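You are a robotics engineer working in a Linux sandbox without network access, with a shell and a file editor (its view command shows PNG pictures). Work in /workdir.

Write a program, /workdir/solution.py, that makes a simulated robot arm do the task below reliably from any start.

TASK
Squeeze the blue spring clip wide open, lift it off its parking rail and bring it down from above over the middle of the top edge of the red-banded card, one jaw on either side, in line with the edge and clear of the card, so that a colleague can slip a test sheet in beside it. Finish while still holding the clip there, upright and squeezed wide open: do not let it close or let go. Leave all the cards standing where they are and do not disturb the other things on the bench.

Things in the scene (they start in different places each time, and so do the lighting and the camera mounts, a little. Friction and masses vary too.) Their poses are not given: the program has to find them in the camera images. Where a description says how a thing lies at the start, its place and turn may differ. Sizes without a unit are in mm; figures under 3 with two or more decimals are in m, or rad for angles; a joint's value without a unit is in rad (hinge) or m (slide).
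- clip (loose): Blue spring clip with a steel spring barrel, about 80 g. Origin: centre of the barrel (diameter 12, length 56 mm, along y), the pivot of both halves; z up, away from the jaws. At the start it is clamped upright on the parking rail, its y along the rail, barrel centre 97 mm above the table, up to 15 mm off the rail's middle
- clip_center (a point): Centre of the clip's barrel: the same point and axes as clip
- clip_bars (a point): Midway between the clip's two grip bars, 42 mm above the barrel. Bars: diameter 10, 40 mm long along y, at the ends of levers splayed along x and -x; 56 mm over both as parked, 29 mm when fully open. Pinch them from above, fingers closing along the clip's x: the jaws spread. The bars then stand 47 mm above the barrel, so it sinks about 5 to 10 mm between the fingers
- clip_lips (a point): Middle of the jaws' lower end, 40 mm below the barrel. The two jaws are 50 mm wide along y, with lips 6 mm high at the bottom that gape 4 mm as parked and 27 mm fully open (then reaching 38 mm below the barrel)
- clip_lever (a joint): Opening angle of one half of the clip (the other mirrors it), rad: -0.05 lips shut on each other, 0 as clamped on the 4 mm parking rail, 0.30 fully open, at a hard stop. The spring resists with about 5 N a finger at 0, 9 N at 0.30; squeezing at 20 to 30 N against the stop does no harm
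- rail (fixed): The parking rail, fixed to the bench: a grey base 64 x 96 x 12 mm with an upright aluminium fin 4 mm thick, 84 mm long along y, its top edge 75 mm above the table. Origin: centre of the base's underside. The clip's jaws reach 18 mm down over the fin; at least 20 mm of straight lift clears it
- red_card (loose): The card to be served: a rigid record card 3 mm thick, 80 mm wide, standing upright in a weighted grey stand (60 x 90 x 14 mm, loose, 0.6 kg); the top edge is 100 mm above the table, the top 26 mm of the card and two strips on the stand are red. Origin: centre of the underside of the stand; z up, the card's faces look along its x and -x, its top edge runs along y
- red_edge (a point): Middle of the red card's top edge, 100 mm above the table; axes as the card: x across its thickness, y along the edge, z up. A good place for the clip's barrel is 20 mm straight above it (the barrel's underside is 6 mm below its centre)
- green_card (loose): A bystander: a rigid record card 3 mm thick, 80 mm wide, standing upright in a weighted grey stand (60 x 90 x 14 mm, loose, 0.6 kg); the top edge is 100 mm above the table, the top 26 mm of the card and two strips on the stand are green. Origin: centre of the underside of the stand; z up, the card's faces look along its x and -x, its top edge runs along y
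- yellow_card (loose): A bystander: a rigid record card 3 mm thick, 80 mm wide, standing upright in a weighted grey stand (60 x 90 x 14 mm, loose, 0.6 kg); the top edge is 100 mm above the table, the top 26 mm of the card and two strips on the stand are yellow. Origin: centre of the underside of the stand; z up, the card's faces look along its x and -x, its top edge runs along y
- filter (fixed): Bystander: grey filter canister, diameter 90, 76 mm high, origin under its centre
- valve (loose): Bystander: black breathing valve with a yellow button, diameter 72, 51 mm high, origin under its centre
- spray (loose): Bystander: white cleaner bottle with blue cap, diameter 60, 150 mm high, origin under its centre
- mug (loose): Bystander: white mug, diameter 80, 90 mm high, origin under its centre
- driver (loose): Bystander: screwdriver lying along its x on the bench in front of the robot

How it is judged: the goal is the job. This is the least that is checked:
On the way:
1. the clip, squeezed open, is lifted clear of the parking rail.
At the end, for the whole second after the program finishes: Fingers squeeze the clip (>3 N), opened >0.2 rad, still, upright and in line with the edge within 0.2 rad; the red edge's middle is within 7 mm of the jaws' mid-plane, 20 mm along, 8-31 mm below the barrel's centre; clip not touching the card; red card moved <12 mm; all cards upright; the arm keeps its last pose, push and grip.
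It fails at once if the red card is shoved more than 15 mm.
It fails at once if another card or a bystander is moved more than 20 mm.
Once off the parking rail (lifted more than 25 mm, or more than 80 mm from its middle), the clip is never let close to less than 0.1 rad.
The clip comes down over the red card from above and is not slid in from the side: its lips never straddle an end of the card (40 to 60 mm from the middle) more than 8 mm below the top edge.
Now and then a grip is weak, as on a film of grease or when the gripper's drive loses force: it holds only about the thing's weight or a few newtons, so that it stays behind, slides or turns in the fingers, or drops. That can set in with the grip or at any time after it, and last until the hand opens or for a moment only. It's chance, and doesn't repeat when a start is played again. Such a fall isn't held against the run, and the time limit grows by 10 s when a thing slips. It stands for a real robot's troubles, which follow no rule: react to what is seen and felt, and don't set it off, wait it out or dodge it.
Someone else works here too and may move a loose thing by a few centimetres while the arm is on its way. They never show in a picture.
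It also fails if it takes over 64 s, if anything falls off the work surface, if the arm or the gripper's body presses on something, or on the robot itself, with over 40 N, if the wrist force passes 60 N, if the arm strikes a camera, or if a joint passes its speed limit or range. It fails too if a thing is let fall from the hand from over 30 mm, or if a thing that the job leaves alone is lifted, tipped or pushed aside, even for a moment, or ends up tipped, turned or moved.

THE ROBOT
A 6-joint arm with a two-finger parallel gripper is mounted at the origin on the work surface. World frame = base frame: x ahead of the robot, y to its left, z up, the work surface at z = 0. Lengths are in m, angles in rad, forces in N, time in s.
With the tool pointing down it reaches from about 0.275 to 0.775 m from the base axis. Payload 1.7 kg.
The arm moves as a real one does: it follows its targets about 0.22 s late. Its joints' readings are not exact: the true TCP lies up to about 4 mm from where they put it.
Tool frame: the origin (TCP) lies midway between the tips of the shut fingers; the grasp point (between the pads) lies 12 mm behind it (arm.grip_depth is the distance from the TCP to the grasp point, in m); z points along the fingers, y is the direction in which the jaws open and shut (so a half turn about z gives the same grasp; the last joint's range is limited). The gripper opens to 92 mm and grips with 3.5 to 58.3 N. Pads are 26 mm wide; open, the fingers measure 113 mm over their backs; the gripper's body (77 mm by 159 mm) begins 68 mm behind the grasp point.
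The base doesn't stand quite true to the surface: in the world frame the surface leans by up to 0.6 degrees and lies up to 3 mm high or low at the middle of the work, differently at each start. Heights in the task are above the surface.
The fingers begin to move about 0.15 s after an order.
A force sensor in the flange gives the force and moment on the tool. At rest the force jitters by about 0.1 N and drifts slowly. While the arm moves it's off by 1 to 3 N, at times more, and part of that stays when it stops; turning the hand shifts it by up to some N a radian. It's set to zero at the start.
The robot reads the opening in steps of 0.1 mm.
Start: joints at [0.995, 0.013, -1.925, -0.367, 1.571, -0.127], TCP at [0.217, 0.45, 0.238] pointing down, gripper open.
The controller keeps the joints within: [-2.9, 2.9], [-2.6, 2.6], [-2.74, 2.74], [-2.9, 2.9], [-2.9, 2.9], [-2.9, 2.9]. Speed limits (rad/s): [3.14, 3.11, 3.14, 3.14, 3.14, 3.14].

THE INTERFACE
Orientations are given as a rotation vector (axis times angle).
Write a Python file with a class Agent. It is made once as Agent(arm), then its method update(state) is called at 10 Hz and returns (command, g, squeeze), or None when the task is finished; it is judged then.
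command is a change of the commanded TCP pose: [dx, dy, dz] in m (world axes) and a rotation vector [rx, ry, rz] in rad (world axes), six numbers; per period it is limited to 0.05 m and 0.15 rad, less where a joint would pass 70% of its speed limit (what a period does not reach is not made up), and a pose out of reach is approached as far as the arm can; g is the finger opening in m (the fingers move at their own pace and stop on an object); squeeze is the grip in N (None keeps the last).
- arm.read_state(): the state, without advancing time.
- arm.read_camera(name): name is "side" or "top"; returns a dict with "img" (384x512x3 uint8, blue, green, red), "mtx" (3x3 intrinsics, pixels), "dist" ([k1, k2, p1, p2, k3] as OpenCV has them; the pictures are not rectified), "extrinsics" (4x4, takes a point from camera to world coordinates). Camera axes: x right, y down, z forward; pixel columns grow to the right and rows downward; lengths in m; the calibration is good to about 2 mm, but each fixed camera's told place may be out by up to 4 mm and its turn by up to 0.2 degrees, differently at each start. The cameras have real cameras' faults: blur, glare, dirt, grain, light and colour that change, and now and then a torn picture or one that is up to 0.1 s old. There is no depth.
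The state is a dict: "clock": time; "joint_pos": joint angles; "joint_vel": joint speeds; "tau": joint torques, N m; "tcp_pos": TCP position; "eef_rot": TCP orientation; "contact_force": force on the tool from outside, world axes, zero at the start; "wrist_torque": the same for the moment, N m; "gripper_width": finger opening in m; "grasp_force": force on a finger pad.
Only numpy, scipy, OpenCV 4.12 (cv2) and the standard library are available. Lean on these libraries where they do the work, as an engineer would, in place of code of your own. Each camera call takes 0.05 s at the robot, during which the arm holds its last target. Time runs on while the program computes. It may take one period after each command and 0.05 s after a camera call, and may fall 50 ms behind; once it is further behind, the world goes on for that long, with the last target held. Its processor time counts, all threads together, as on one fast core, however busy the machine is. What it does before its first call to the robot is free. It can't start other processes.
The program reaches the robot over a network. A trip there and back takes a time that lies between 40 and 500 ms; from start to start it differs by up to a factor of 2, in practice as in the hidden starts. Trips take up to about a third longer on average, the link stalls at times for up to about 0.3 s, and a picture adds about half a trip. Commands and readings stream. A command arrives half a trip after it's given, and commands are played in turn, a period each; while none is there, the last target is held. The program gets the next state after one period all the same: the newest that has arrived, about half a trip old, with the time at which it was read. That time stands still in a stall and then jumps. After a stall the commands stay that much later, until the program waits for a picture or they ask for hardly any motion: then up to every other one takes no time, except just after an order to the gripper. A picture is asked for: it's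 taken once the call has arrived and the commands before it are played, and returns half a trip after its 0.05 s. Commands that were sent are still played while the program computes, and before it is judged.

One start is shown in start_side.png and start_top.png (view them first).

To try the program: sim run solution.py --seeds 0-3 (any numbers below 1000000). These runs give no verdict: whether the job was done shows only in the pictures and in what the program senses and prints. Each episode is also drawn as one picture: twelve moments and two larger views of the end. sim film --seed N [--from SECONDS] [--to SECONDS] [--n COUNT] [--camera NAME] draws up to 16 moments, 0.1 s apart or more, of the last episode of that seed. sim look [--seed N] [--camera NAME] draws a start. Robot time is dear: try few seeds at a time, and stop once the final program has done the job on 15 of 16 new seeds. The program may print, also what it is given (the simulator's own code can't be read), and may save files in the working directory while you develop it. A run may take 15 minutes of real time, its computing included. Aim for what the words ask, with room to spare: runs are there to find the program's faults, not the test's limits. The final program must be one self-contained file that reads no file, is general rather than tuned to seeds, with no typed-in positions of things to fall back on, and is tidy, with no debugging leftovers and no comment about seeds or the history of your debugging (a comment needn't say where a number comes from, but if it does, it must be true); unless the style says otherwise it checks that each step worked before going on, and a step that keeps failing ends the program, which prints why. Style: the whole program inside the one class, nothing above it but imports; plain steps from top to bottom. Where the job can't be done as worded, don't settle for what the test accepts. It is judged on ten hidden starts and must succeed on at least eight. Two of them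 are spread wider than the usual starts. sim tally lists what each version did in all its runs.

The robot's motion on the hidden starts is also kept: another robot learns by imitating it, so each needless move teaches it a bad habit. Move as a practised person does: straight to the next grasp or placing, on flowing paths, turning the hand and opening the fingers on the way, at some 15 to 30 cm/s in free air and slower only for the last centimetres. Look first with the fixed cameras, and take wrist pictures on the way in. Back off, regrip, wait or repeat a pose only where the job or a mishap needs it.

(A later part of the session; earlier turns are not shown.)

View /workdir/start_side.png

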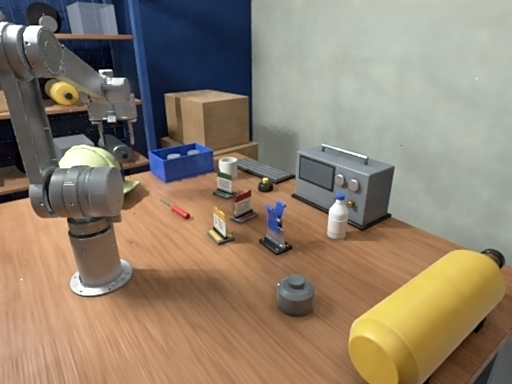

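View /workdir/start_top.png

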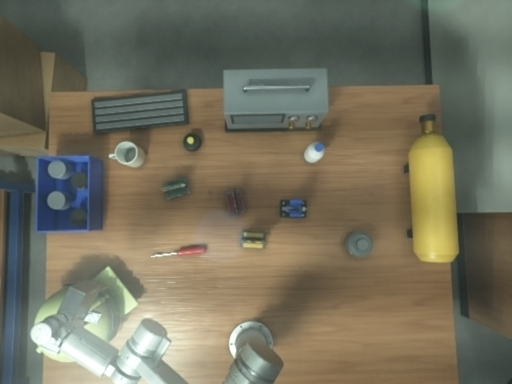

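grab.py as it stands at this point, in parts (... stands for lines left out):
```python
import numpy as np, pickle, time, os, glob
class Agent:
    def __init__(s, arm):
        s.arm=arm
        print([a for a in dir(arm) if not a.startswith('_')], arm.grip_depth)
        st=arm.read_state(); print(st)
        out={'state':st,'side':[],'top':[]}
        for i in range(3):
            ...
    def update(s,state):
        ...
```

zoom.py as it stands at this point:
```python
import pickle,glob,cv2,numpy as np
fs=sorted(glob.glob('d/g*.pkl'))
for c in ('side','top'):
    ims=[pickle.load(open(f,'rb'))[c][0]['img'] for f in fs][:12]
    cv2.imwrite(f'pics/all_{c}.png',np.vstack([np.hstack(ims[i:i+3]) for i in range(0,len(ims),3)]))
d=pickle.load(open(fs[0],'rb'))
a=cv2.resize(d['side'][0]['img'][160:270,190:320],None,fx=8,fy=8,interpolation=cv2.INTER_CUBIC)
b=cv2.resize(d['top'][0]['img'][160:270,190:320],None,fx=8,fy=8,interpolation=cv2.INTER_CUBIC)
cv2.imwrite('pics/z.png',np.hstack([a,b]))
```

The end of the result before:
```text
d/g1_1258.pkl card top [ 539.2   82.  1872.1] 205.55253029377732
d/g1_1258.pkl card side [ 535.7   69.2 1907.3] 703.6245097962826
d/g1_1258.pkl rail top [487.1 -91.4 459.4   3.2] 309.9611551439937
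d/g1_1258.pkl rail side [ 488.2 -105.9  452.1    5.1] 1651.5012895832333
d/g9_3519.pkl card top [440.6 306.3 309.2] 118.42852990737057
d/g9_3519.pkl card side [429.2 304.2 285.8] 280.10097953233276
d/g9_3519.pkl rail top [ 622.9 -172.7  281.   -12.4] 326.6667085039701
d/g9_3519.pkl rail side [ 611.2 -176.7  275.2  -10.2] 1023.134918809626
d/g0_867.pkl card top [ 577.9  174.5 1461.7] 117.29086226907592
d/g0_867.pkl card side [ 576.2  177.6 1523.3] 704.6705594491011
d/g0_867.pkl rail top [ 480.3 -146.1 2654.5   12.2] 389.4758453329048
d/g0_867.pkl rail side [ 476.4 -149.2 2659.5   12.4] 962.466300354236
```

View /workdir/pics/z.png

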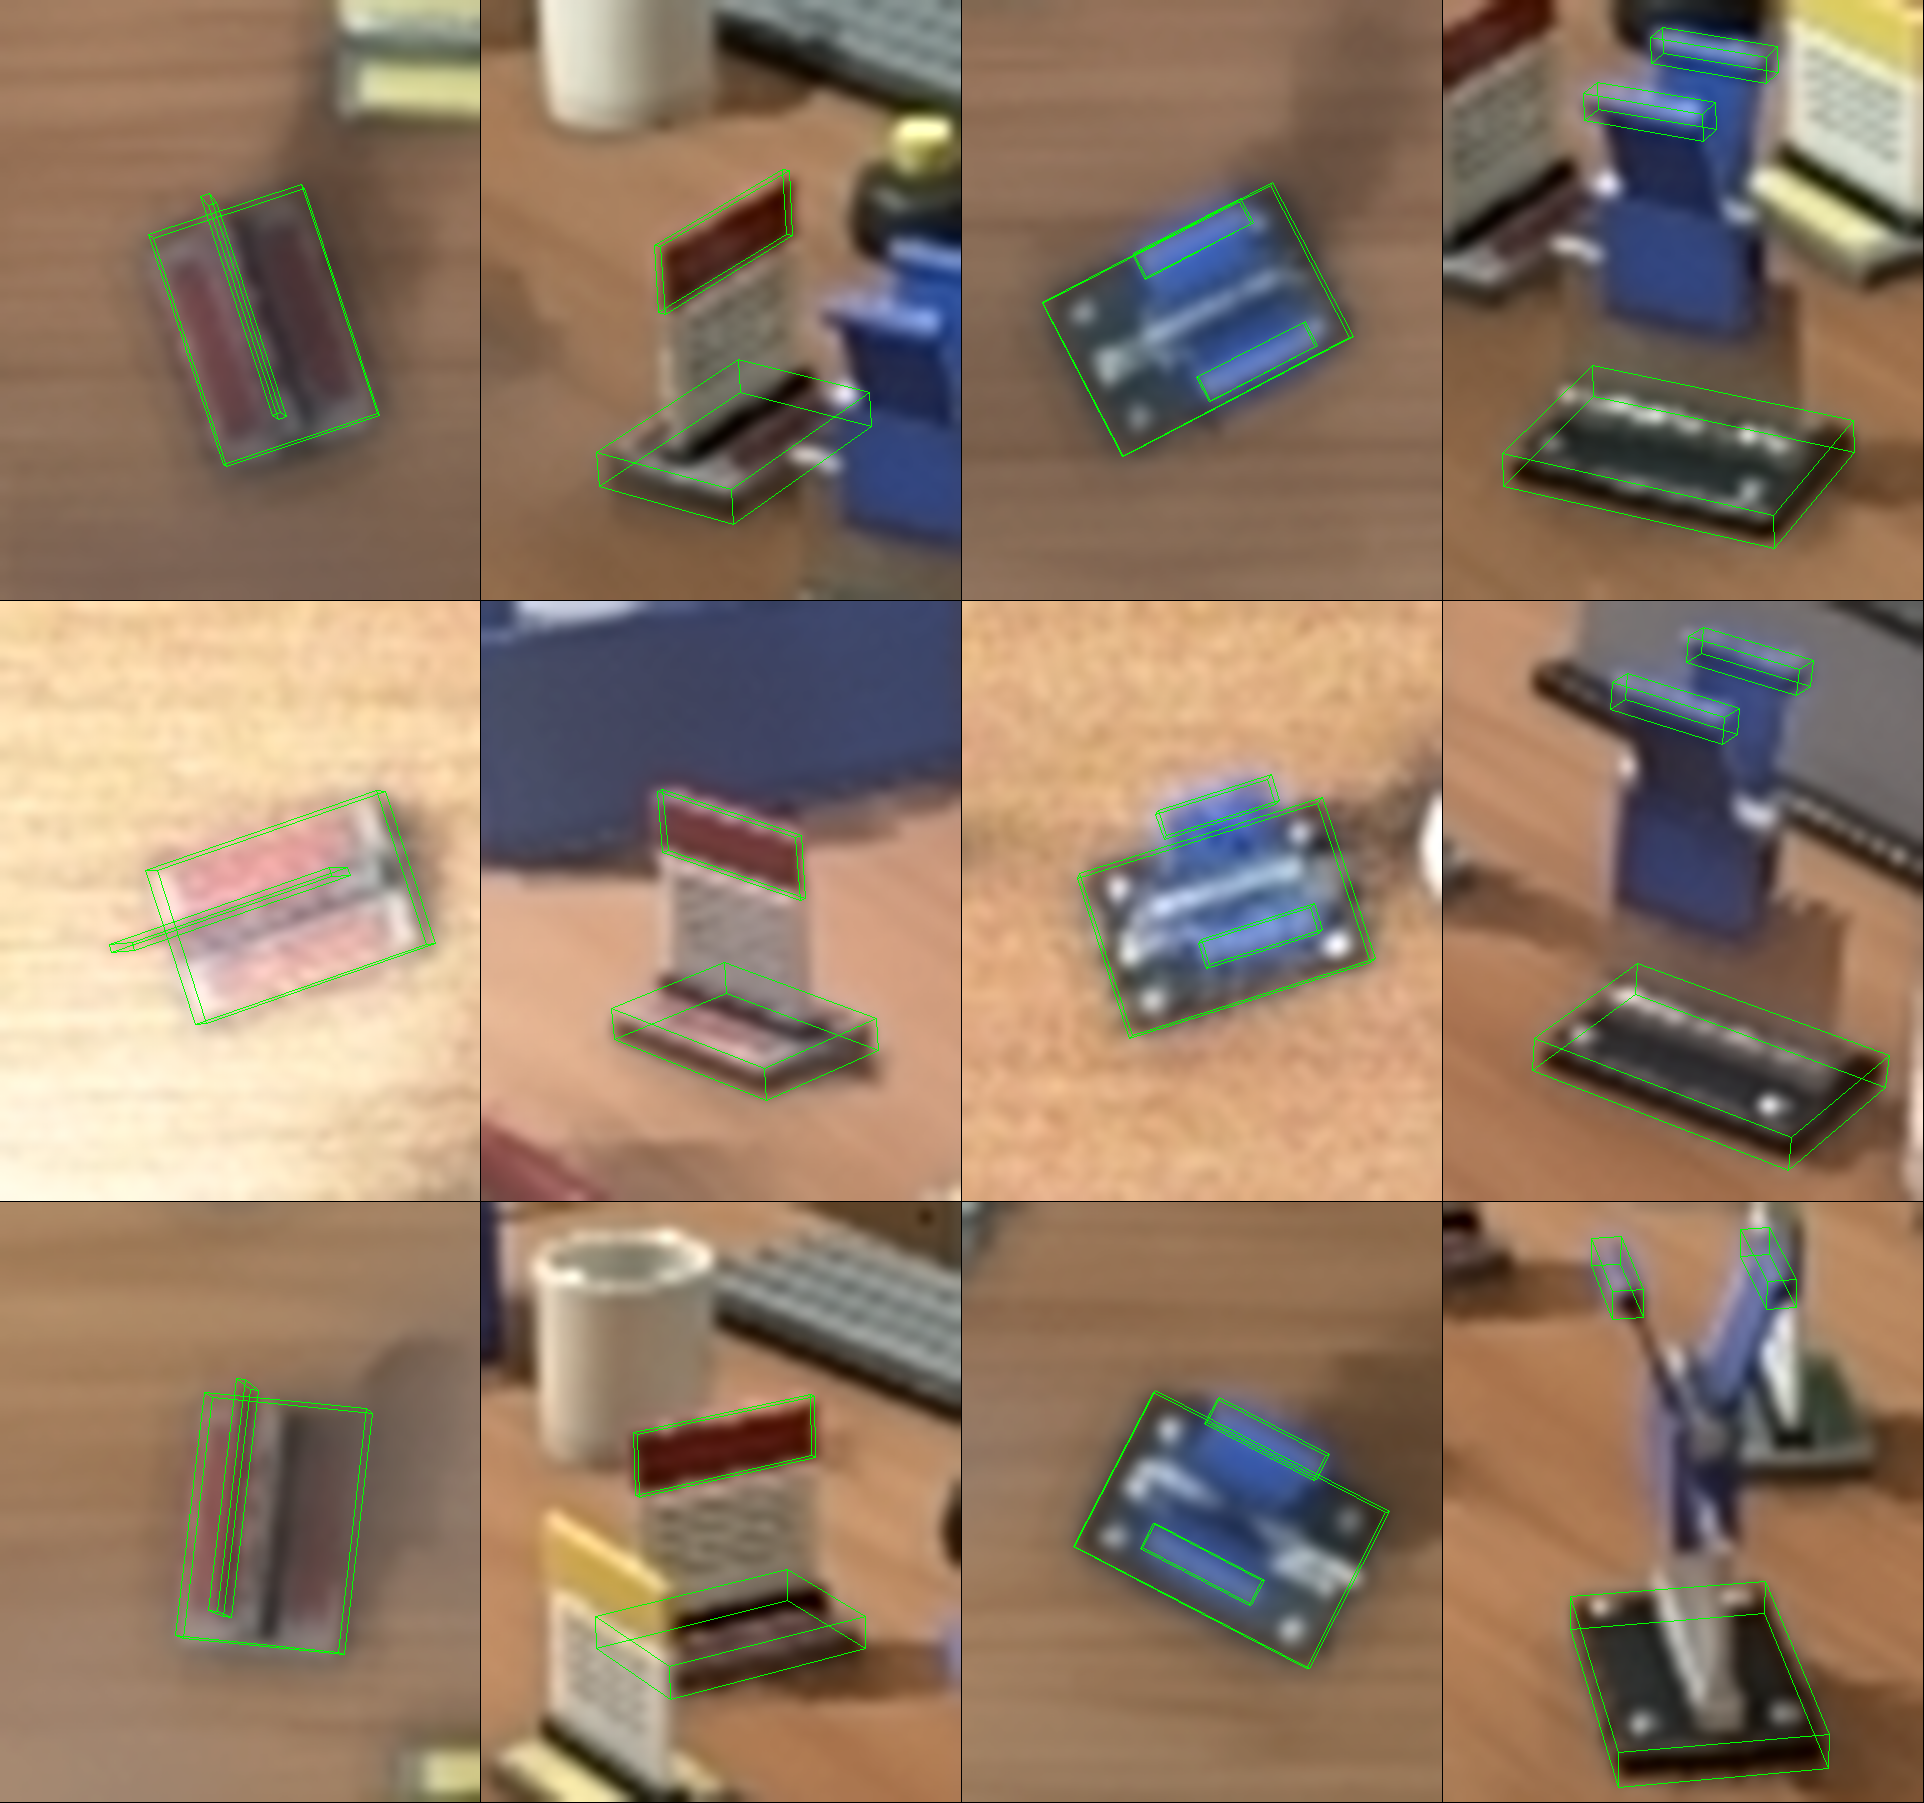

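```bash
cd /workdir; cat > solution.py <<'E'
import cv2
import numpy as np
from scipy import ndimage
from scipy.spatial.transform import Rotation


class Agent:
    """Squeezes the clip open, lifts it off its rail and holds it over the red card's top edge.

    Things are located by fitting box models to the pictures. The cameras and the arm each err by
    several millimetres, so the last alignment compares things within one picture: the wrist with
    the card from above, and the jaws with the card from the side.
    """

    EDGE_Z = 0.100          # top edge of a card
    BARREL_Z = 0.097        # barrel of the parked clip
    GRIP_RISE = 0.023       # fingertips above the barrel when they close
    SINK = 0.007            # the barrel sinks this far as the clip opens
    THROAT = 0.020          # where the card's edge belongs, below the barrel
    HOVER = 0.042           # the throat waits this far above the edge
    CARRY_Z = 0.235         # fingertip height at which the jaws pass over the tallest bystander
    CAP_HEIGHT = 0.267      # round cap on the wrist, on the tool axis, above the TCP
    CAP_RADIUS = 0.0222
    OPEN = 0.082
    SQUEEZE = 30.0
    SPEED = 0.29
    TURN_SPEED = 1.1
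    TRIES = 4
    UP = np.array([0.0, 0.0, 1.0])

    # ------------------------------------------------------------------ the job

    def __init__(self, arm):
        self.arm = arm
        self.build_models()
        self.opening, self.squeeze = self.OPEN, self.SQUEEZE
        self.steps = self.job()

    def update(self, state):
        self.state = state
        try:
            return next(self.steps, None)
        except RuntimeError as why:
            print("Stopped:", why)
            return None

    def job(self):
        self.survey()
        yield from self.pick_clip()
        yield from self.place_clip()
        print("Done: the open clip is held over the red card's edge.")

    def survey(self):
        """Find the clip and the red card before the arm gets in the way."""
        for _ in range(self.TRIES):
            top, side = self.look("top"), self.look("side")
            if self.find_clip(top, side) and self.find_card(top, side, [self.parked_clip()]):
                return
        raise RuntimeError("the clip and the red card could not both be found")

    def pick_clip(self):
        """Take the clip by its bars, squeeze it open and carry it to above the card."""
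        for _ in range(self.TRIES):
            # Go above the clip and make sure that it is still where it was seen.
            grip = self.clip_at + self.GRIP_RISE * self.UP
            yaw = self.grip_yaw()
            yield from self.travel(grip + 0.05 * self.UP, self.facing(yaw), 0.0)
            side = self.look("side")
            if self.has_moved(self.clip_view, side, [self.fingers()]):
                print("The clip has moved: looking again.")
                yield from self.step_aside(self.clip_at)
                if not self.find_clip(self.look("top"), self.look("side"), self.clip_at):
                    raise RuntimeError("the clip is no longer standing on its rail")
                continue
            in_front = [self.fingers(), self.parked_clip()]
            if self.has_moved(self.card_view, side, in_front):
                print("The red card has moved: looking again.")
                self.find_card(self.look("top"), side, in_front)

            # Come down around the bars, squeeze, and lift off towards the card.
            yield from self.glide([self.leg(0, grip - self.pos, speed=0.12)])
            if (yield from self.squeeze_clip()):
                self.throat = self.rot.inv().apply(-(self.GRIP_RISE + self.SINK + self.THROAT) * self.UP)
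                self.clip_in_hand = self.rot.inv() * Rotation.from_rotvec(yaw * self.UP)
                if (yield from self.carry_to_card()):
                    return
                if self.state["gripper_width"] > 0.005 and self.pos[2] > grip[2] + 0.03:
                    yield from self.restore_grip()
                    return
            print("The grip did not hold: taking the clip again.")
            self.opening = self.OPEN
            yield from self.wait(4)
        raise RuntimeError("the clip could not be squeezed open and lifted")

    def place_clip(self):
        """Line the jaws up over the edge, lower them, and check the result."""
        for _ in range(2 * self.TRIES):
            # From just above the card, see where the jaws are and whether the card has stayed.
            yield from self.wait(2)
            side, top = self.look("side"), self.look_at_rest("top")
            if self.has_moved(self.card_view, side, [self.held_clip()]):
                print("The red card has moved: looking again.")
                yield from self.step_aside(self.edge)
                if not self.find_card(self.look("top"), self.look("side"), [self.held_clip()]):
                    raise RuntimeError("the red card cannot be found again")
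            elif self.sight_edge(top, side) and (yield from self.lower_onto_edge()):
                return
            if not (yield from self.carry_to_card()):
                yield from self.restore_grip()
        raise RuntimeError("the clip could not be lined up over the card")

    def squeeze_clip(self):
        self.opening = 0.0
        for _ in range(16):
            yield from self.wait(1)
            if self.holding():
                return True
        return False

    def holding(self):
        """Whether the fingers press on the bars of a fully open clip."""
        return 0.024 < self.state["gripper_width"] < 0.033 and self.state["grasp_force"] > 10

    def restore_grip(self):
        """After the grip gave way in the air: squeeze harder and go on if that opens the clip again."""
        print("The grip gave way: squeezing harder.")
        for _ in range(self.TRIES):
            self.squeeze = 55.0
            if not (yield from self.squeeze_clip()):
                break
            self.squeeze = self.SQUEEZE
            if (yield from self.carry_to_card()):
                return
        raise RuntimeError("the clip slipped and cannot be held open")

    def carry_to_card(self):
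        rot = self.facing(self.wrist_yaw(self.card_yaw, self.edge, self.yaw())) * self.clip_in_hand_tilt()
        goal = self.edge + self.HOVER * self.UP - rot.apply(self.throat)
        return (yield from self.travel(goal, rot, self.CARRY_Z, self.holding))

    def lower_onto_edge(self):
        """Centre the jaws, come straight down, and confirm the fit in the side picture."""
        rest = self.state["contact_force"]

        def free():
            return self.holding() and np.linalg.norm(self.state["contact_force"] - rest) < 7

        for _ in range(self.TRIES):
            rot = self.facing(self.wrist_yaw(self.card_yaw, self.edge, self.yaw())) * self.clip_in_hand_tilt()
            shift = self.edge - rot.apply(self.throat) - self.pos
            across = self.leg(0, shift * [1, 1, 0], rot, speed=0.05)
            down = self.leg(max(0, across[1] - 0.4), shift * self.UP, speed=0.06)
            if not ((yield from self.glide([across, down], free)) and (yield from self.wait(3, free))):
                print("The way down was not free: rising again.")
                return False
            side = self.look_at_rest("side")
            if not free() or self.has_moved(self.card_view, side, [self.held_clip()]):
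                return False
            miss = self.sight_jaws(side)
            if miss is None:
                return False
            if abs(miss[0]) < 0.003 and abs(miss[1]) < 0.008 and abs(miss[2]) < 0.005 and miss[3] < 0.1:
                return True
        return False

    def step_aside(self, thing):
        """Swing the arm just out of the top camera's line of sight to a thing."""
        eye = self.top_eye
        clear = thing + 0.21 * np.cross(thing, self.UP) / np.hypot(*thing[:2])
        goal = eye + (clear - eye) * (eye[2] - self.CARRY_Z - 0.17) / (eye[2] - thing[2])
        yield from self.travel(np.append(goal[:2], self.CARRY_Z), self.rot, self.CARRY_Z)
        yield from self.wait(1)

    # ------------------------------------------------------------------ moving

    def facing(self, yaw):
        """The hand pointing down, its fingers closing along the given heading."""
        return Rotation.from_euler("yz", [np.pi, yaw - np.pi / 2])

    def yaw(self):
        closing = self.rot.apply([0, 1, 0])
        return np.arctan2(closing[1], closing[0])

    def clip_in_hand_tilt(self):
        """The turn of the hand that sets the held clip upright."""
        return self.facing(0).inv() * self.clip_in_hand.inv()

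    def wrist_yaw(self, heading, place, near):
        """Of the headings a half turn apart, the one closest to `near` that the last joint can reach."""
        options = heading + np.pi * np.arange(-3, 3)
        options = options[np.abs(self.last_joint(options, place)) < 2.75]
        return options[np.argmin(np.abs(options - near))]

    def last_joint(self, yaw, place):
        return np.arctan2(place[1], place[0]) - np.arcsin(0.063 / np.hypot(*place[:2])) - yaw - np.pi / 2

    def grip_yaw(self):
        """Of the two ways to take the clip, the one with less turning over the whole job."""
        def turning(yaw):
            return abs(yaw - self.yaw()) + 1.5 * abs(self.wrist_yaw(self.card_yaw, self.edge, yaw) - yaw)
        return min((self.wrist_yaw(self.clip_yaw, self.clip_at, near) for near in (-5, 5)), key=turning)

    def leg(self, start, shift, rot=None, speed=SPEED):
        """A smooth stretch of motion: start time, duration, ramp time and change of pose."""
        turn = np.zeros(3) if rot is None else (rot * self.rot.inv()).as_rotvec()
        cruise = max(np.linalg.norm(shift) / speed, np.linalg.norm(turn) / self.TURN_SPEED)
        ramp = np.clip(cruise, 0.2, 0.45)
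        return start, max(cruise, ramp) + ramp, ramp, np.r_[shift, turn]

    def travel(self, goal, rot, height, ok=None):
        """Rise, cross and come down in one flowing move; a long crossing is made above `height`."""
        shift = goal - self.pos
        peak = max(goal[2], self.pos[2], height if np.hypot(*shift[:2]) > 0.03 else 0)
        rise = self.leg(0, (peak - self.pos[2]) * self.UP, speed=0.22)
        cross = self.leg(0.55 * rise[1] if peak - self.pos[2] > 0.02 else 0, shift * [1, 1, 0], rot)
        drop = self.leg(0, (goal[2] - peak) * self.UP, speed=0.15)
        start = max(cross[0] + cross[1] + 0.1 - drop[1], cross[0])
        return (yield from self.glide([rise, cross, (start, *drop[1:])], ok))

    def glide(self, legs, ok=None):
        """Play overlapping legs. Stops early, returning False, when `ok` no longer holds."""
        times = np.arange(0.05, max(start + length for start, length, _, _ in legs), 0.1)
        commands = np.zeros((len(times), 6))
        for start, length, ramp, change in legs:
            pace = np.sin(np.pi / 2 * np.clip(np.minimum(times - start, start + length - times) / ramp, 0, 1)) ** 2
            commands += np.outer(pace / pace.sum(), change)
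        for command in commands:
            self.pos = self.pos + command[:3]
            self.rot = Rotation.from_rotvec(command[3:]) * self.rot
            yield command, self.opening, self.squeeze
            if ok and not ok():
                return False
        return True

    def wait(self, periods, ok=None):
        for _ in range(periods):
            yield np.zeros(6), self.opening, self.squeeze
            if ok and not ok():
                return False
        return True

    # ------------------------------------------------------------------ seeing

    def look(self, name):
        """A picture with its log-chroma and the hand's pose at that time."""
        view = dict(self.arm.read_camera(name))
        self.state = self.arm.read_state()
        view["pos"], view["rot"] = self.state["tcp_pos"], Rotation.from_rotvec(self.state["eef_rot"])
        view["still"] = np.abs(self.state["joint_vel"]).max() < 0.015
        if view["still"] or not hasattr(self, "pos"):
            self.pos, self.rot = view["pos"], view["rot"]
        view["eye"] = view["extrinsics"][:3, 3]
        log = np.log(cv2.GaussianBlur(view["img"].astype(np.float32), (0, 0), 0.6) + 15)
        view["log"], view["chroma"] = log, log[..., [2, 0]] - log[..., 1:2]
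        return view

    def look_at_rest(self, name):
        for _ in range(self.TRIES):
            view = self.look(name)
            if view["still"]:
                break
        return view

    def find_clip(self, top, side, near=None):
        """Locate the clip on its rail. Parameters: barrel x, y, yaw, the rail's offset, barrel height."""
        def pose(p):
            boxes = self.rail_clip["boxes"] + np.where(self.rail_clip["first"], [0, p[3], 0], [0, 0, p[4]])
            return self.placed(boxes, [p[0], p[1], self.BARREL_Z], p[2])

        seen = self.search(top, self.rail_clip, pose, top["chroma"][..., 1], self.BARREL_Z, near)
        if seen is None or seen[0] < 0.7:
            return False
        self.top_eye = top["eye"]
        steps = [0.0015, 0.0015, 0.04, 0.0015, 0.0015]
        above = self.fit(top, self.rail_clip, pose, [[*seen[1], slide, 0] for slide in (-0.012, 0, 0.012)],
                         steps, [1, 1, 1, 1, 1e-4])
        at = np.append(above[:2], self.BARREL_Z)
        score, at = self.match(side, self.rail_clip, pose(above), at, 6)
        if score < 0.4:
            return False
        drops = (0,) if near is None else (0, -0.008, -0.016)
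        starts = [[*self.unproject(side, self.project(side, at), self.BARREL_Z + drop)[:2], *above[2:4], drop]
                  for drop in drops]
        beside = self.fit(side, self.rail_clip, pose, starts, steps, [1, 1, 0.03, 0.002, 1e-4 if near is None else 1])

        # The two cameras are equally good across the side camera's line of sight.
        across = self.view_axes(side, at)[0]
        self.side_gap = beside[:2] - above[:2]
        self.clip_at = np.append(above[:2], self.BARREL_Z + beside[4]) + across * (across[:2] @ self.side_gap) / 2
        self.clip_yaw = above[2] + (beside[2] - above[2]) / 2
        self.parked_boxes = pose(beside)
        self.clip_view = side, self.outline(side, self.parked_boxes[~self.rail_clip["first"][:, 0, 0]], 1)
        return True

    def find_card(self, top, side, in_front):
        """Locate the red card as each camera sees it. Parameters: the edge's x, y, yaw."""
        bench = top["chroma"] - np.median(top["chroma"][120:280, 130:380], (0, 1))
        seen = self.search(top, self.card, self.card_pose, np.minimum(bench[..., 0] + 0.2, bench[..., 1]), self.EDGE_Z,
                           spot_z=0.02)
        if seen is None or seen[0] < 0.55:
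            return False
        self.card_above = self.fit(top, self.card, self.card_pose, [seen[1]], [0.0015, 0.0015, 0.04], rounds=12)
        self.edge, self.card_yaw = np.append(self.card_above[:2], self.EDGE_Z), self.card_above[2]
        away = (self.edge - side["eye"])[:2]
        starts = [self.card_above + np.append(self.side_gap + k * away / np.linalg.norm(away), 0)
                  for k in (-0.009, 0, 0.009)]
        hidden = self.outline(side, np.vstack(in_front), 2)
        self.card_beside = self.fit(side, self.card, self.card_pose, starts, [0.0015, 0.0015, 0.04], [1, 1, 0.03],
                                    hidden=hidden)
        self.card_view = side, self.outline(side, self.card_pose(self.card_beside), 1) & ~hidden
        return True

    def has_moved(self, earlier, view, in_front):
        """Whether a thing's patch of an earlier picture now fits better somewhere else, or nowhere."""
        then, mask = earlier
        mask = (mask & ~self.outline(view, np.vstack(in_front), 3)).astype(np.uint8)
        if mask.sum() < 40:
            return False
        x, y, w, h = cv2.boundingRect(mask)
        reach = 14
        now = cv2.copyMakeBorder(view["log"], reach, reach, reach, reach, cv2.BORDER_REPLICATE)
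        score = np.nan_to_num(cv2.matchTemplate(now[y:y + h + 2 * reach, x:x + w + 2 * reach],
                                                then["log"][y:y + h, x:x + w], cv2.TM_CCOEFF_NORMED,
                                                mask=mask[y:y + h, x:x + w]), posinf=0)
        return score[reach, reach] < max(0.6, score.max() - 0.03)

    def sight_edge(self, top, side):
        """Place the edge in the arm's own coordinates, from the wrist seen above and the jaws seen beside."""
        error = self.top_camera_error(top)
        self.edge = np.append(self.card_above[:2], self.EDGE_Z) - (0 if error is None else error)
        self.doubt = [0.0035 if error is None else 0.0018, 0.004, 0.005]
        self.card_beside = self.fit(side, self.card, self.card_pose, [self.card_beside], [0.0015, 0.0015, 0.04],
                                    [1, 1, 0.03], hidden=self.outline(side, self.held_clip(), 2))
        return self.sight_jaws(side) is not None

    def top_camera_error(self, top):
        """How far the wrist's bright round cap is seen from where the arm says it is."""
        centre = top["pos"] - top["rot"].apply([0, 0, self.CAP_HEIGHT])
        image = cv2.GaussianBlur(np.sqrt(top["img"].astype(np.float32)), (0, 0), 0.5)
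        angles = np.linspace(0, 2 * np.pi, 48, endpoint=False)
        ring = np.c_[np.cos(angles), np.sin(angles), 0 * angles]
        error = np.zeros(3)
        for step, count in ((0.001, 14), (0.0002, 6)):
            shifts = error + step * np.mgrid[-count:count + 1, -count:count + 1, :1].reshape(3, -1).T
            inner, outer = (cv2.remap(image, self.project(top, centre + shifts[:, None] + ring * radius)
                                      .astype(np.float32), None, cv2.INTER_CUBIC)
                            for radius in (self.CAP_RADIUS - 0.0015, self.CAP_RADIUS + 0.0015))
            brighter = (inner - outer).mean(-1, keepdims=True)
            contrast = np.maximum(brighter[..., 0], 0) + np.linalg.norm(inner - outer - brighter, axis=-1)
            score = np.sqrt(contrast + 0.05).mean(1)
            error = shifts[score.argmax()]
        return error if score.max() > 0.7 and np.linalg.norm(error) < 0.013 else None

    def sight_jaws(self, side):
        """Correct the edge's place by the jaws and the card in one side picture.

        Returns what is left to go (across the card, along it, up) and the clip's lean, or None.
        """
        throat = self.pos + self.rot.apply(self.throat)
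        clip_rot = self.rot * self.clip_in_hand
        edge_seen = np.append(self.card_beside[:2], self.EDGE_Z)
        axes = self.view_axes(side, throat)
        guess = throat + (axes @ (edge_seen - np.append(self.card_above[:2], self.EDGE_Z))) @ axes
        fingers, card = self.fingers() + guess - throat, self.card_pose(self.card_beside)

        def pose(p):
            clip = self.open_clip["boxes"] + self.THROAT * self.UP
            clip = clip @ (clip_rot * Rotation.from_rotvec([p[2], p[3], 0])).as_matrix().T + guess + p[:2] @ axes
            return np.vstack([clip, fingers + p[4:] @ axes, card])

        count = len(self.open_clip["boxes"])
        score, found = self.match(side, self.open_clip, pose(np.zeros(6))[:count], guess, 5, on_plane=False)
        if score < 0.35:
            return None
        first = axes @ (found - guess)
        p = self.fit(side, self.whole_view, pose, [[*first, 0, 0, *first], np.zeros(6)],
                     [0.0015, 0.0015, 0.04, 0.04, 0.0015, 0.0015], [1, 1, 0.04, 0.03, 0.005, 0.005],
                     around=pose(np.zeros(6))[:count])
        if np.hypot(*p[2:4]) > 0.06:
            self.clip_in_hand = self.clip_in_hand * Rotation.from_rotvec([p[2], p[3], 0])

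        # Kalman update of the way from the throat to the edge, seen along the picture's two axes.
        card_axes = Rotation.from_rotvec(self.card_yaw * self.UP).as_matrix()
        doubt = card_axes @ np.diag(np.square(self.doubt)) @ card_axes.T
        surprise = axes @ (edge_seen - guess) - p[:2] - axes @ (self.edge - throat)
        self.edge = self.edge + doubt @ axes.T @ np.linalg.solve(axes @ doubt @ axes.T + 0.001 ** 2 * np.eye(2), surprise)
        lean = np.arccos(min(1.0, (self.rot * self.clip_in_hand).apply(self.UP)[2]))
        return np.append((self.edge - throat) @ card_axes, lean)

    # ------------------------------------------------------------------ models

    CORNERS = np.array([[x, y, z] for x in (-0.5, 0.5) for y in (-0.5, 0.5) for z in (-0.5, 0.5)])
    FACES = np.array([[0, 1, 3, 2], [4, 6, 7, 5], [0, 4, 5, 1], [2, 3, 7, 6], [0, 2, 6, 4], [1, 5, 7, 3]])
    # log(red / green) and log(blue / green) relative to the bench's wood
    TINTS = dict(strip=(0.1, 0.28), band=(0.5, 0.3), jaw=(-0.55, 0.9), lever=(-0.55, 0.9), bar=(-0.55, 0.9))
    GREY = (-0.3, 0.28)

    def build_models(self):
        """Each part is a drawing layer, a paint name and the corners of a box given in mm."""
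        def box(layer, paint, centre, size, lean=0.0):
            return layer, paint, (Rotation.from_rotvec([0, lean, 0]).apply(self.CORNERS * size) + centre) / 1000

        def plate(layer, paint, a, b, thickness, width):
            along = np.subtract(b, a)
            return box(layer, paint, [(a[0] + b[0]) / 2, 0, (a[1] + b[1]) / 2],
                       [thickness, width, np.hypot(*along)], np.arctan2(*along))

        def clip(angle):
            parts = [box(4, "barrel", [0, 0, 0], [10.5, 56, 10.5])]
            for k in (-1, 1):
                half = [plate(4, f"jaw {k}", (5.5 * k, -40), (7 * k, 0.5), 5, 50),
                        box(4, f"jaw {k}", [4 * k, 0, -37], [4, 50, 6]),
                        plate(5, f"lever {k}", (8 * k, 3), (23 * k, 42), 2.5, 34),
                        box(5, "bar", [23 * k, 0, 42], [9, 40, 9])]
                turn = Rotation.from_rotvec([0, -k * angle, 0])
                parts += [(layer, paint, turn.apply(corners)) for layer, paint, corners in half]
            return parts

        def model(*groups):
            layers, paints, boxes = zip(*sum(groups, []))
            names, paint = np.unique(paints, return_inverse=True)
            return dict(layer=np.array(layers), paint=paint, names=names, boxes=np.array(boxes),
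                        first=(np.arange(len(boxes)) < len(groups[0]))[:, None, None])

        card = [box(0, "stand", [0, 0, -93], [60, 90, 14]), box(2, "slot", [0, 0, -82], [12, 83, 8]),
                box(3, "card", [0, 0, -52], [3, 80, 52]), box(4, "band", [0, 0, -13], [3, 80, 26])]
        card += [box(1, f"strip {k}", [18 * k, 0, -85.8], [19, 68, 0.4]) for k in (-1, 1)]
        rail = [box(0, "base", [0, 0, -91], [64, 96, 12]), box(2, "foot", [0, 0, -80.5], [11, 84, 9]),
                box(3, "fin", [0, 0, -49], [4, 84, 54])]
        rail += [box(1, "screw", [22.5 * i, 36.5 * j, -84], [7, 7, 2]) for i in (-1, 1) for j in (-1, 1)]
        fingers = [box(5, f"finger {k}", [0, 6.5 * k, -38], [26, 8, 76]) for k in (-1, 1)]
        fingers += [box(5, "pad", [0, 1.2 * k, -20], [24, 2.4, 40]) for k in (-1, 1)]
        self.card, self.finger_boxes = model(card), model(fingers)["boxes"]
        self.rail_clip, self.open_clip = model(rail, clip(0.0)), model(clip(0.3))
        self.whole_view = model(clip(0.3), fingers, card)

    def placed(self, boxes, at, yaw):
        return boxes @ Rotation.from_rotvec(yaw * self.UP).as_matrix().T + at

    def card_pose(self, p):
        return self.placed(self.card["boxes"], [p[0], p[1], self.EDGE_Z], p[2])

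    def parked_clip(self):
        return self.parked_boxes

    def fingers(self):
        sides = np.sign(self.finger_boxes.mean(1, keepdims=True)) * [0, 1, 0]
        return (self.finger_boxes + sides * self.state["gripper_width"] / 2) @ self.rot.as_matrix().T + self.pos

    def held_clip(self):
        clip = (self.open_clip["boxes"] + self.THROAT * self.UP) @ (self.rot * self.clip_in_hand).as_matrix().T
        return np.vstack([clip + self.pos + self.rot.apply(self.throat), self.fingers()])

    # ------------------------------------------------------------------ drawing and fitting

    FINE = 4        # samples across a pixel
    BLUR = 0.7      # of the cameras, in pixels
    LUMA_CHROMA = np.float32([[0.114, 0.587, 0.299], [1, -0.66, -0.34], [-0.16, -0.84, 1]])

    def project(self, view, points):
        local = (points - view["eye"]) @ view["extrinsics"][:3, :3]
        flat = local[..., :2] / local[..., 2:]
        r2, k = (flat ** 2).sum(-1, keepdims=True), view["dist"]
        return flat * (1 + k[0] * r2 + k[1] * r2 ** 2 + k[4] * r2 ** 3) * np.diag(view["mtx"])[:2] + view["mtx"][:2, 2]

    def unproject(self, view, pixel, z):
        flat = cv2.undistortPoints(np.float64([[pixel]]), view["mtx"], view["dist"]).ravel()
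        ray = view["extrinsics"][:3, :3] @ np.append(flat, 1)
        return view["eye"] + ray * (z - view["eye"][2]) / ray[2]

    def view_axes(self, view, point):
        """The level and the upward direction across the line of sight to a point."""
        across = np.cross(point - view["eye"], self.UP)
        axes = np.array([across, np.cross(across, point - view["eye"])])
        return axes / np.linalg.norm(axes, axis=1, keepdims=True)

    def window(self, view, boxes, margin):
        pixels = self.project(view, boxes).reshape(-1, 2)
        size = np.array(view["img"].shape[1::-1])
        low = np.clip(np.floor(pixels.min(0) - margin), 0, size - 8).astype(int)
        high = np.clip(np.ceil(pixels.max(0) + margin), low + 8, size).astype(int)
        return (*low, *(high - low))

    def outline(self, view, boxes, margin):
        """The pixels that boxes cover, with a margin."""
        mask = np.zeros(view["img"].shape[:2], np.uint8)
        for corners in self.project(view, boxes):
            cv2.fillConvexPoly(mask, cv2.convexHull(np.rint(corners).astype(np.int32)), 1)
        return cv2.dilate(mask, None, iterations=margin) > 0

    def draw(self, view, model, boxes, window):
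        """A finely sampled picture of labels: 0 behind the model, else one for each paint and face."""
        x, y, w, h = window
        corners = np.rint(((self.project(view, boxes) - [x, y] + 0.5) * self.FINE - 0.5) * 16).astype(np.int32)
        middles, faces = boxes.mean(1), boxes[:, self.FACES].mean(2)
        visible = ((faces - middles[:, None]) * (view["eye"] - faces)).sum(-1) > 0
        labels = np.zeros((h * self.FINE, w * self.FINE), np.uint8)
        for i in np.lexsort((-np.linalg.norm((middles - view["eye"])[:, :2], axis=1), model["layer"])):
            for face in np.flatnonzero(visible[i]):
                cv2.fillConvexPoly(labels, corners[i, self.FACES[face]], int(1 + 6 * model["paint"][i] + face), shift=4)
        return labels

    def shade(self, labels, colours):
        """The labels as the camera would show them with one row of values for each."""
        fine = np.float32(colours).take(labels, 0)
        size = labels.shape[1] // self.FINE, labels.shape[0] // self.FINE
        return cv2.GaussianBlur(cv2.resize(fine, size, interpolation=cv2.INTER_AREA), (0, 0), self.BLUR)

    def coverage(self, labels, count):
        """The share of each pixel that each label takes."""
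        rows, columns = np.ogrid[:labels.shape[0], :labels.shape[1]]
        h, w = labels.shape[0] // self.FINE, labels.shape[1] // self.FINE
        bins = (rows // self.FINE * w + columns // self.FINE) * count + labels
        shares = np.bincount(bins.ravel(), minlength=h * w * count).reshape(h, w, count) / self.FINE ** 2
        return cv2.GaussianBlur(np.float32(shares), (0, 0), self.BLUR)

    def match(self, view, model, boxes, at, reach, on_plane=True):
        """Slide the model's colours over the picture. Returns the best score and where `at` then lies."""
        x, y, w, h = window = self.window(view, boxes, 4)
        tints = np.repeat([self.TINTS.get(name.split()[0], self.GREY) for name in model["names"]], 6, 0)
        template = self.shade(self.draw(view, model, boxes, window), np.vstack([[0, 0], tints]))
        left, up = max(x - reach, 0), max(y - reach, 0)
        scores = cv2.matchTemplate(np.ascontiguousarray(view["chroma"][up:y + h + reach, left:x + w + reach]),
                                   template, cv2.TM_CCOEFF_NORMED)
        _, best, _, (i, j) = cv2.minMaxLoc(scores)
        return best, self.unproject(view, self.project(view, at) + [left + i - x, up + j - y], at[2])

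    def search(self, top, model, pose, colour, z, near=None, spot_z=None):
        """Try the model at every heading on the strongest spots of its colour within the arm's reach."""
        grid = np.dstack([*np.mgrid[0.1:0.8:0.004, -0.56:0.56:0.004], np.full((175, 280), spot_z or z)])
        plan = cv2.remap(np.ascontiguousarray(colour), self.project(top, grid).astype(np.float32), None,
                         cv2.INTER_LINEAR)
        plan = cv2.GaussianBlur(np.maximum(plan - np.median(plan), 0), (0, 0), 4)
        plan -= cv2.GaussianBlur(plan, (0, 0), 12)
        spots = (plan == ndimage.maximum_filter(plan, 15)) & (plan > 0)
        spots &= np.abs(np.hypot(grid[..., 0], grid[..., 1]) - 0.53) < 0.27
        if near is not None:
            spots &= np.linalg.norm(grid[..., :2] - near[:2], axis=-1) < 0.08
        found = []
        for x, y, _ in grid[spots][np.argsort(-plan[spots])[:5]]:
            for yaw in np.arange(18) * np.pi / 18:
                score, at = self.match(top, model, pose([x, y, yaw, 0, 0]), np.array([x, y, z]), 8)
                found.append((score, [at[0], at[1], yaw]))
        return max(found, default=None)

    def fit(self, view, model, pose, starts, steps, spreads=1.0, rounds=7, hidden=None, around=None):
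        """Robust Gauss-Newton fit of pose parameters to a picture; the best result of all the starts.

        Each face's colour is solved for as well, and the background is filled in from around the model.
        `steps` are the parameters' scales and `spreads` how far they may be expected to lie from a start.
        """
        steps, noise = np.array(steps), 0.15
        x, y, w, h = window = self.window(view, pose(np.mean(starts, 0)) if around is None else around, 8)
        image = np.float32(view["img"][y:y + h, x:x + w])
        image = image @ self.LUMA_CHROMA.T / (image.mean() + 10)
        usable = np.ones((h, w), np.float32) if hidden is None else np.float32(~hidden[y:y + h, x:x + w])
        count = 6 * len(model["names"])
        alike = 0.1 * np.kron(np.eye(count // 6), np.eye(6) - 1 / 6) + 1e-3 * np.eye(count)
        pull = 4 * (steps / spreads) ** 2
        results = []
        for start in np.array(starts, float):
            p = start
            for left in range(rounds, -1, -1):
                shares = self.coverage(self.draw(view, model, pose(p), window), count + 1)
                outside = (shares[..., :1] > 0.97) * usable[..., None]
                known = np.dstack([image * outside, outside])
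                known = cv2.GaussianBlur(known, (0, 0), 1.5) + 0.01 * cv2.GaussianBlur(known, (0, 0), 4)
                behind = known[..., :3] / (known[..., 3:] + 1e-9)
                basis, target = shares[..., 1:].reshape(-1, count), (image - shares[..., :1] * behind).reshape(-1, 3)
                weights = usable.ravel()
                for _ in range(2):
                    weighted = (basis * weights[:, None]).T
                    solver = np.float32(np.linalg.inv(weighted @ basis + alike)) @ weighted
                    colours = solver @ target
                    residual = target - basis @ colours
                    misfit = (residual ** 2).sum(1) / noise ** 2
                    weights = usable.ravel() / (1 + misfit)
                if left == 0:
                    break
                palette = np.block([[np.zeros(3), 1], [colours, np.zeros((count, 1))]])
                slopes = np.array([self.shade(self.draw(view, model, pose(p + step), window), palette)
                                   - self.shade(self.draw(view, model, pose(p - step), window), palette)
                                   for step in np.diag(steps)]) / 2
                slopes = (slopes[..., :3] + slopes[..., 3:] * behind).reshape(len(p), -1, 3)
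                slopes -= basis @ (solver @ slopes)
                scaled = (slopes * weights[:, None]).reshape(len(p), -1) / noise ** 2
                change = np.linalg.solve(scaled @ slopes.reshape(len(p), -1).T + np.diag(pull + 0.3),
                                         scaled @ residual.ravel() - pull * (p - start) / steps)
                p = p + np.clip(1.4 * change, -3, 3) * steps
            results.append((usable.ravel() @ np.log1p(misfit), p))
        return min(results, key=lambda result: result[0])[1]
E
cat > mkdbg.py <<'E'
s=open('solution.py').read()
s=s.replace("        return score[reach, reach] < max(","        self.say('moved? zero %.2f max %.2f n %d'%(score[reach,reach],score.max(),mask.sum()))\n        return score[reach, reach] < max(")
s=s.replace("        return error if score.max()","        self.say('cap',error*1000,score.max())\n        return error if score.max()")
s=s.replace("        return np.append((self.edge - throat) @ card_axes, lean)","        self.say('jaws ncc %.2f'%score,'first',first*1000,'p',p*1000,'surprise',surprise*1000,'left',(self.edge - throat) @ card_axes*1000,'n.h %.2f'%abs(card_axes[:,0]@axes[0])); self.shots.append((side,pose(p),throat))\n        return np.append((self.edge - throat) @ card_axes, lean)")
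s=s.replace("        return max(found, default=None)","        self.say('search',np.round([max(found[i:i+18])[0] for i in range(0,len(found),18)],2)*100,np.array(max(found)[1])*1000)\n        return max(found, default=None)")
s=s.replace("class Agent:","class Base:")
s+='''
import pickle
np.set_printoptions(precision=1,suppress=True,linewidth=200)
class Agent(Base):
    def __init__(s,arm):
        super().__init__(arm); s.views=[]; s.log=[]; s.shots=[]; s.was=None
    def say(s,*a): print('%.1f'%s.state['clock'],*a)
    def look(s,n):
        v=super().look(n); s.views.append((n,{k:x for k,x in v.items() if k not in('log','chroma')},s.state))
        if not v['still']: s.say('look',n,'moving %.3f'%np.abs(s.state['joint_vel']).max())
        return v
    def update(s,st):
        r=super().update(st); s.log.append((st,r))
        k=(round(st['gripper_width']*1000),round(st['grasp_force']/5))
        if s.opening==0 and k!=s.was and (getattr(s,'had',0) or len(s.log)>999): s.say('grip w %.1f f %.1f'%(st['gripper_width']*1000,st['grasp_force']),st['tcp_pos']*1000,st['contact_force'])
        if s.holding(): s.had=1
        s.was=k
        if r is None:
            name='%d_%d'%tuple(np.array(s.first)*1000); print('file',name)
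            pickle.dump(dict(views=s.views,log=s.log,shots=[({k:x for k,x in v.items() if k not in('log','chroma')},b,t) for v,b,t in s.shots]),open('/workdir/d/r_%s.pkl'%name,'wb'))
        return r
    def survey(s):
        s.first=[0,0]; super().survey(); s.first=s.clip_at[:2]
'''
open('dbg.py','w').write(s)
E
python mkdbg.py; cat > off.py <<'E'
import pickle,glob,time,numpy as np,dbg
for f in sorted(glob.glob('d/g*.pkl')):
    d=pickle.load(open(f,'rb'))
    class Arm:
        def read_camera(s,n): return d[n][0]
        def read_state(s): return d['state']
    a=dbg.Agent(Arm()); t=time.time(); a.survey(); print(f,'%.2f'%(time.time()-t),a.clip_at*1000,a.card_above*1000,(a.card_beside-a.card_above)*1000,a.side_gap*1000,a.grip_yaw())
print(a.facing(.3).as_matrix().round(2))
E
OMP_NUM_THREADS=1 python off.py
```

```text
0.0 search [93. 76. 39. 42. 78.] [ 477.2 -151.9 2618. ]
0.0 search [36. 80. 37.  7. 32.] [ 576.5  174.3 1396.3]
d/g0_867.pkl 1.04 [ 479.8 -145.8   97. ] [ 578.   174.4 1460.1] [-0.8  3.3 34.4] [-4.2 -3. ] -0.48334407220497644
0.0 search [94. 35. 84. 43. 76.] [ 512.8 -285.1 2792.5]
0.0 search [86. 29. 16. 17.  5.] [428.  120.  698.1]
d/g10_3613.pkl 0.86 [ 512.  -284.2   97. ] [427.  118.9 657.8] [  3.2  13.4 -12.7] [1.9 3.7] -0.35558466183737725
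0.0 search [91. 44. 78. 58. 75.] [ 549.  -163.9 2618. ]
0.0 search [80. 43. 54. 46. 45.] [ 408.6  188.  2967.1]
d/g11_3718.pkl 0.86 [ 552.1 -162.3   97. ] [ 410.   190.4 3078. ] [ 4.7 -0.6  1. ] [6.7 1.3] -0.476723420325305
0.0 search [94. 36. 44. 83. 77.] [484.6 -88.5 523.6]
0.0 search [85. 40. 17. 16.  6.] [ 536.5   84.6 1919.9]
d/g1_1258.pkl 0.96 [490.7 -94.   97. ] [ 539.3   82.5 1879. ] [ -3.7 -13.7  17.6] [  1.7 -14.3] 0.45122512265317893
0.0 search [94. 36. 84. 35. 76.] [ 485.6 -300.5 2792.5]
0.0 search [81. 32. 18. 15. 12.] [ 675.7  -78.5 2443.5]
d/g2_1259.pkl 1.01 [ 487.8 -300.2   97. ] [ 675.7  -74.4 2422.5] [ 2.3  2.  -9. ] [5.  1.9] -0.4240942494777231
0.0 search [93. 36. 78. 40. 76.] [ 536.  -356.   174.5]
0.0 search [81. 29. 19. 26.  6.] [447.9  31.4 872.7]
d/g3_1257.pkl 0.95 [ 537.9 -355.    97. ] [447.   30.6 921.1] [-6.  -9.7 -1.6] [-7.5 -5.9] 0.04802710390252311
0.0 search [92. 39. 83. 38. 77.] [ 517.  -280.5 2792.5]
0.0 search [79. 33. 26. 33. 17.] [ 559.4  -68.5 2967.1]
d/g4_1255.pkl 0.85 [ 516.5 -278.    97. ] [ 557.1  -67.6 2903.4] [  0.4   3.2 -17.6] [-4.5  0.6] -0.41381273357227677
0.0 search [95. 83. 43. 79. 60.] [ 468.  -108.  2792.5]
0.0 search [84. 29. 32. -1.  1.] [ 403.2  197.8 2618. ]
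d/g5_2382.pkl 0.86 [ 467.4 -108.1   97. ] [ 405.5  196.5 2505.5] [ 2.2  7.9 34.5] [ 0.  -1.6] -0.22799175378667957
0.0 search [92. 34. 84. 44. 78.] [ 424.6 -176.  2967.1]
0.0 search [82. 32. 15. 41. 20.] [ 477.1   95.3 2268.9]
d/g6_2487.pkl 0.84 [ 424.9 -175.3   97. ] [ 481.6   94.3 2314.4] [ 5.6  8.9 -5.1] [ 8.5 11.8] -0.12874366133857595
0.0 search [93. 42. 84. 78. 46.] [ 528.6 -100.1 2792.5]
0.0 search [78. 30. 21. 14. 26.] [ 483.3   59.5 2094.4]
d/g7_2490.pkl 0.81 [529.9 -96.9  97. ] [ 484.5   56.9 2109.6] [-2.1  8.1 32. ] [0.4 6.8] -0.28695309578504213
0.0 search [94. 45. 82. 34. 73.] [ 440.6 -152.1  349.1]
0.0 search [79. 33. 40. 24.  9.] [428.1  60.6 174.5]
d/g8_2493.pkl 0.86 [ 441.4 -155.5   97. ] [429.3  63.3 192.5] [-2.1 -8.1 -8.8] [-0.7 -4.8] 0.2858832212288025
0.0 search [92. 77. 36. 79. 41.] [ 624.8 -178.7  349.1]
0.0 search [73. 35. 36. 27. 36.] [440.5 308.6 349.1]
d/g9_3519.pkl 0.98 [ 621.  -170.5   97. ] [440.6 306.3 309.4] [-11.3  -2.  -11.3] [-11.   -2.6] 0.2731074616581046
[[-0.3  1.   0. ]
 [ 1.   0.3 -0. ]
 [-0.   0.  -1. ]]
```

```bash
cd /workdir; sim run dbg.py --seeds 0-5
```

```text
seed 0: ran (13.97 s, 1.03 s of it while the program computed)
  peaks (forces smoothed over 0.04 s; joint_speed as a share of its limit): {'wrist_N': 1.86, 'joint_speed': 0.49}
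  printed:
    0.6 search [93. 76. 39. 42. 78.] [ 477.2 -151.9 2618. ]
    0.6 search [36. 81. 38.  7. 31.] [ 573.1  177.1 1396.3]
    4.4 look side moving 0.083
    4.4 moved? zero 0.98 max 0.98 n 474
    4.4 moved? zero 1.00 max 1.00 n 690
    8.7 look side moving 0.033
    9.1 moved? zero 0.99 max 0.99 n 676
    9.1 cap [ 4.2 -0.6  0. ] 1.4113356
    9.1 jaws ncc 0.79 first [7.8 3.7] p [  6.5   3.5 -17.8  12.8  11.2   1.8] surprise [-2.6 -3. ] left [  0.3   7.1 -45.3] n.h 0.45
    11.2 moved? zero 0.99 max 0.99 n 453
    11.2 jaws ncc 0.73 first [ 3.9 -0.1] p [  3.5  -2.6 -27.4   0.4   7.1  -1.9] surprise [2.9 6.1] left [-0.1 -3.   5.8] n.h 0.44
    12.4 moved? zero 0.99 max 0.99 n 472
    12.4 jaws ncc 0.74 first [ 3.8 -4. ] p [  2.9  -3.8 -26.8   7.    7.5  -3.5] surprise [0.7 1.5] left [-0.8 -1.7  3.2] n.h 0.44
    Done: the open clip is held over the red card's edge.
    file 479_-145
seed 1: ran (14.4 s, 0.91 s of it while the program computed)
  peaks (forces smoothed over 0.04 s; joint_speed as a share of its limit): {'wrist_N': 1.74, 'joint_speed': 0.42}
  printed:
    0.7 search [94. 36. 44. 83. 78.] [484.6 -88.5 523.6]
    0.7 search [85. 40. 16. 16.  6.] [ 536.5   84.6 1919.9]
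    4.3 look side moving 0.056
    4.3 moved? zero 0.99 max 0.99 n 603
    4.3 moved? zero 0.92 max 0.92 n 477
    9.1 look side moving 0.032
    9.5 moved? zero 0.91 max 0.91 n 567
    9.5 cap [-2.4  3.6  0. ] 1.5014638
    9.5 jaws ncc 0.82 first [ 0.7 10.8] p [ 0.   6.5  0.9 26.6  2.5  7.3] surprise [-4.  -5.9] left [ -3.4   3.7 -47.4] n.h 0.78
    11.6 moved? zero 0.84 max 0.84 n 369
    11.6 jaws ncc 0.77 first [-7.2  0.4] p [ -3.1   0.4 -19.9  10.2  -0.3   3.3] surprise [2.7 5.9] left [-0.4 -3.4  5.1] n.h 0.78
    12.9 moved? zero 0.82 max 0.82 n 385
    12.9 jaws ncc 0.77 first [-7.2  0.4] p [ -3.2  -0.3 -15.    5.7   0.    1.6] surprise [0.4 0.9] left [ 0.4 -1.   1.9] n.h 0.78
    Done: the open clip is held over the red card's edge.
    file 490_-94
seed 2: ran (13.37 s, 0.89 s of it while the program computed)
  peaks (forces smoothed over 0.04 s; joint_speed as a share of its limit): {'wrist_N': 1.86, 'joint_speed': 0.25}
  printed:
    0.8 search [92. 83. 39. 77. 48.] [ 516.5 -280.5 2792.5]
    0.8 search [79. 31. 26. 18. 36.] [ 560.   -68.  2967.1]
    5.2 look side moving 0.049
    5.2 moved? zero 1.00 max 1.00 n 599
    5.2 moved? zero 0.99 max 0.99 n 698
    9.2 look side moving 0.024
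    9.7 moved? zero 1.00 max 1.00 n 653
    9.7 cap [ 4.6 -1.2  0. ] 1.2940472
    9.7 jaws ncc 0.67 first [3.3 0.1] p [-0.2  0.9  7.4 53.8  4.5  7.2] surprise [ 4.5 -0.2] left [  2.8   4.6 -41.3] n.h 0.90
    11.8 moved? zero 0.99 max 0.99 n 498
    11.8 jaws ncc 0.70 first [-0.  0.] p [-1.6 -1.8 26.4 36.6  3.1  2.9] surprise [2.1 3. ] left [-1.1  1.6  3.4] n.h 0.90
    Done: the open clip is held over the red card's edge.
    file 516_-278
seed 3: ran (14.24 s, 0.86 s of it while the program computed)
  peaks (forces smoothed over 0.04 s; joint_speed as a share of its limit): {'wrist_N': 1.95, 'joint_speed': 0.3}
  printed:
    0.8 search [93. 36. 78. 37. 39.] [ 536.  -356.   174.5]
    0.8 search [79. 29. 19.  8. 26.] [448.4  30.8 872.7]
    5.3 look side moving 0.086
    5.3 moved? zero 0.97 max 0.97 n 807
    5.3 moved? zero 1.00 max 1.00 n 977
    10.0 look side moving 0.017
    10.5 moved? zero 0.98 max 0.98 n 977
    10.5 cap [ 3.  -2.6  0. ] 1.314416
    10.5 jaws ncc 0.62 first [ 0. -0.] p [  3.4   0.4 -15.6   2.7   5.2   3. ] surprise [ 0.5 -0.6] left [ -0.1   3.4 -43.2] n.h 0.08
    12.7 moved? zero 0.93 max 0.93 n 735
    12.7 jaws ncc 0.61 first [-0.1 -6.6] p [ 0.3 -0.7  2.8 -5.9  3.2  1.7] surprise [3.1 1. ] left [ 0.1 -2.9  1. ] n.h 0.09
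    Done: the open clip is held over the red card's edge.
    file 537_-354
seed 4: ran (13.61 s, 0.88 s of it while the program computed)
  peaks (forces smoothed over 0.04 s; joint_speed as a share of its limit): {'wrist_N': 1.8, 'joint_speed': 0.26}
  printed:
    0.5 search [94. 36. 84. 33. 76.] [ 485.6 -300.5 2792.5]
    0.5 search [81. 31. 18. 15.  6.] [ 678.8  -78.4 2443.5]
    4.7 look side moving 0.082
    4.7 moved? zero 0.82 max 0.82 n 597
    4.7 moved? zero 0.81 max 0.81 n 205
    8.7 look side moving 0.022
    8.9 moved? zero 0.94 max 0.94 n 288
    8.9 cap [-3.6 -1.6  0. ] 1.2743937
    8.9 jaws ncc 0.54 first [6.8 3.9] p [  3.6   5.7  10.  -17.4   1.7   3.3] surprise [-5.2 -7. ] left [  2.4  -2.3 -49.8] n.h 1.00
    11.0 moved? zero 0.93 max 0.93 n 235
    11.0 jaws ncc 0.50 first [3.4 3.8] p [ 3.1 -1.9 32.2 -8.7  1.2  0.9] surprise [-0.7  7.1] left [ 0.4 -1.7  6.8] n.h 1.00
    12.1 moved? zero 0.94 max 0.94 n 244
    12.1 jaws ncc 0.53 first [3.5 0.2] p [ 2.7 -0.8  2.4 -0.3  0.6 -1.9] surprise [ 0.2 -0.7] left [-0.3 -0.   0.2] n.h 1.00
    Done: the open clip is held over the red card's edge.
    file 487_-300
seed 5: ran (20.37 s, 0.47 s of it while the program computed)
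  peaks (forces smoothed over 0.04 s; joint_speed as a share of its limit): {'wrist_N': 1.68, 'joint_speed': 0.32}
  printed:
    0.6 search [95. 83. 43. 79. 60.] [ 468.  -108.  2792.5]
    0.6 search [84. 29. 32. -3.  1.] [ 403.2  197.8 2618. ]
    4.1 look side moving 0.066
    4.1 moved? zero 0.99 max 0.99 n 521
    4.1 moved? zero 0.96 max 0.96 n 455
    8.3 look side moving 0.023
    8.6 moved? zero 0.96 max 0.96 n 428
    8.6 cap [1.8 0.  0. ] 1.2583367
    10.0 moved? zero 0.96 max 0.96 n 427
    10.0 cap [1.2 0.2 0. ] 1.2427001
    11.4 moved? zero 0.96 max 0.96 n 427
    11.4 cap [1.2 0.2 0. ] 1.2420533
    12.8 moved? zero 0.96 max 0.96 n 428
    12.8 cap [1.8 0.  0. ] 1.2430291
    13.8 look side moving 0.018
    14.2 moved? zero 0.96 max 0.96 n 427
    14.2 cap [ 2.2 -0.4  0. ] 1.2474743
    15.6 moved? zero 0.96 max 0.96 n 427
    15.6 cap [1.6 0.2 0. ] 1.2627031
    17.0 moved? zero 0.96 max 0.96 n 427
    17.0 cap [1.6 0.6 0. ] 1.2298111
    18.4 moved? zero 0.96 max 0.96 n 428
    18.4 cap [1.8 0.  0. ] 1.2517883
    Stopped: the clip could not be lined up over the card
    file 467_-108
seed 0 drawn, picture: /workdir/pics/film_22_0.png
seed 1 drawn, picture: /workdir/pics/film_22_1.png
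seed 2 drawn, picture: /workdir/pics/film_22_2.png
seed 3 drawn, picture: /workdir/pics/film_22_3.png
seed 4 drawn, picture: /workdir/pics/film_22_4.png
seed 5 drawn, picture: /workdir/pics/film_22_5.png
6 run
```

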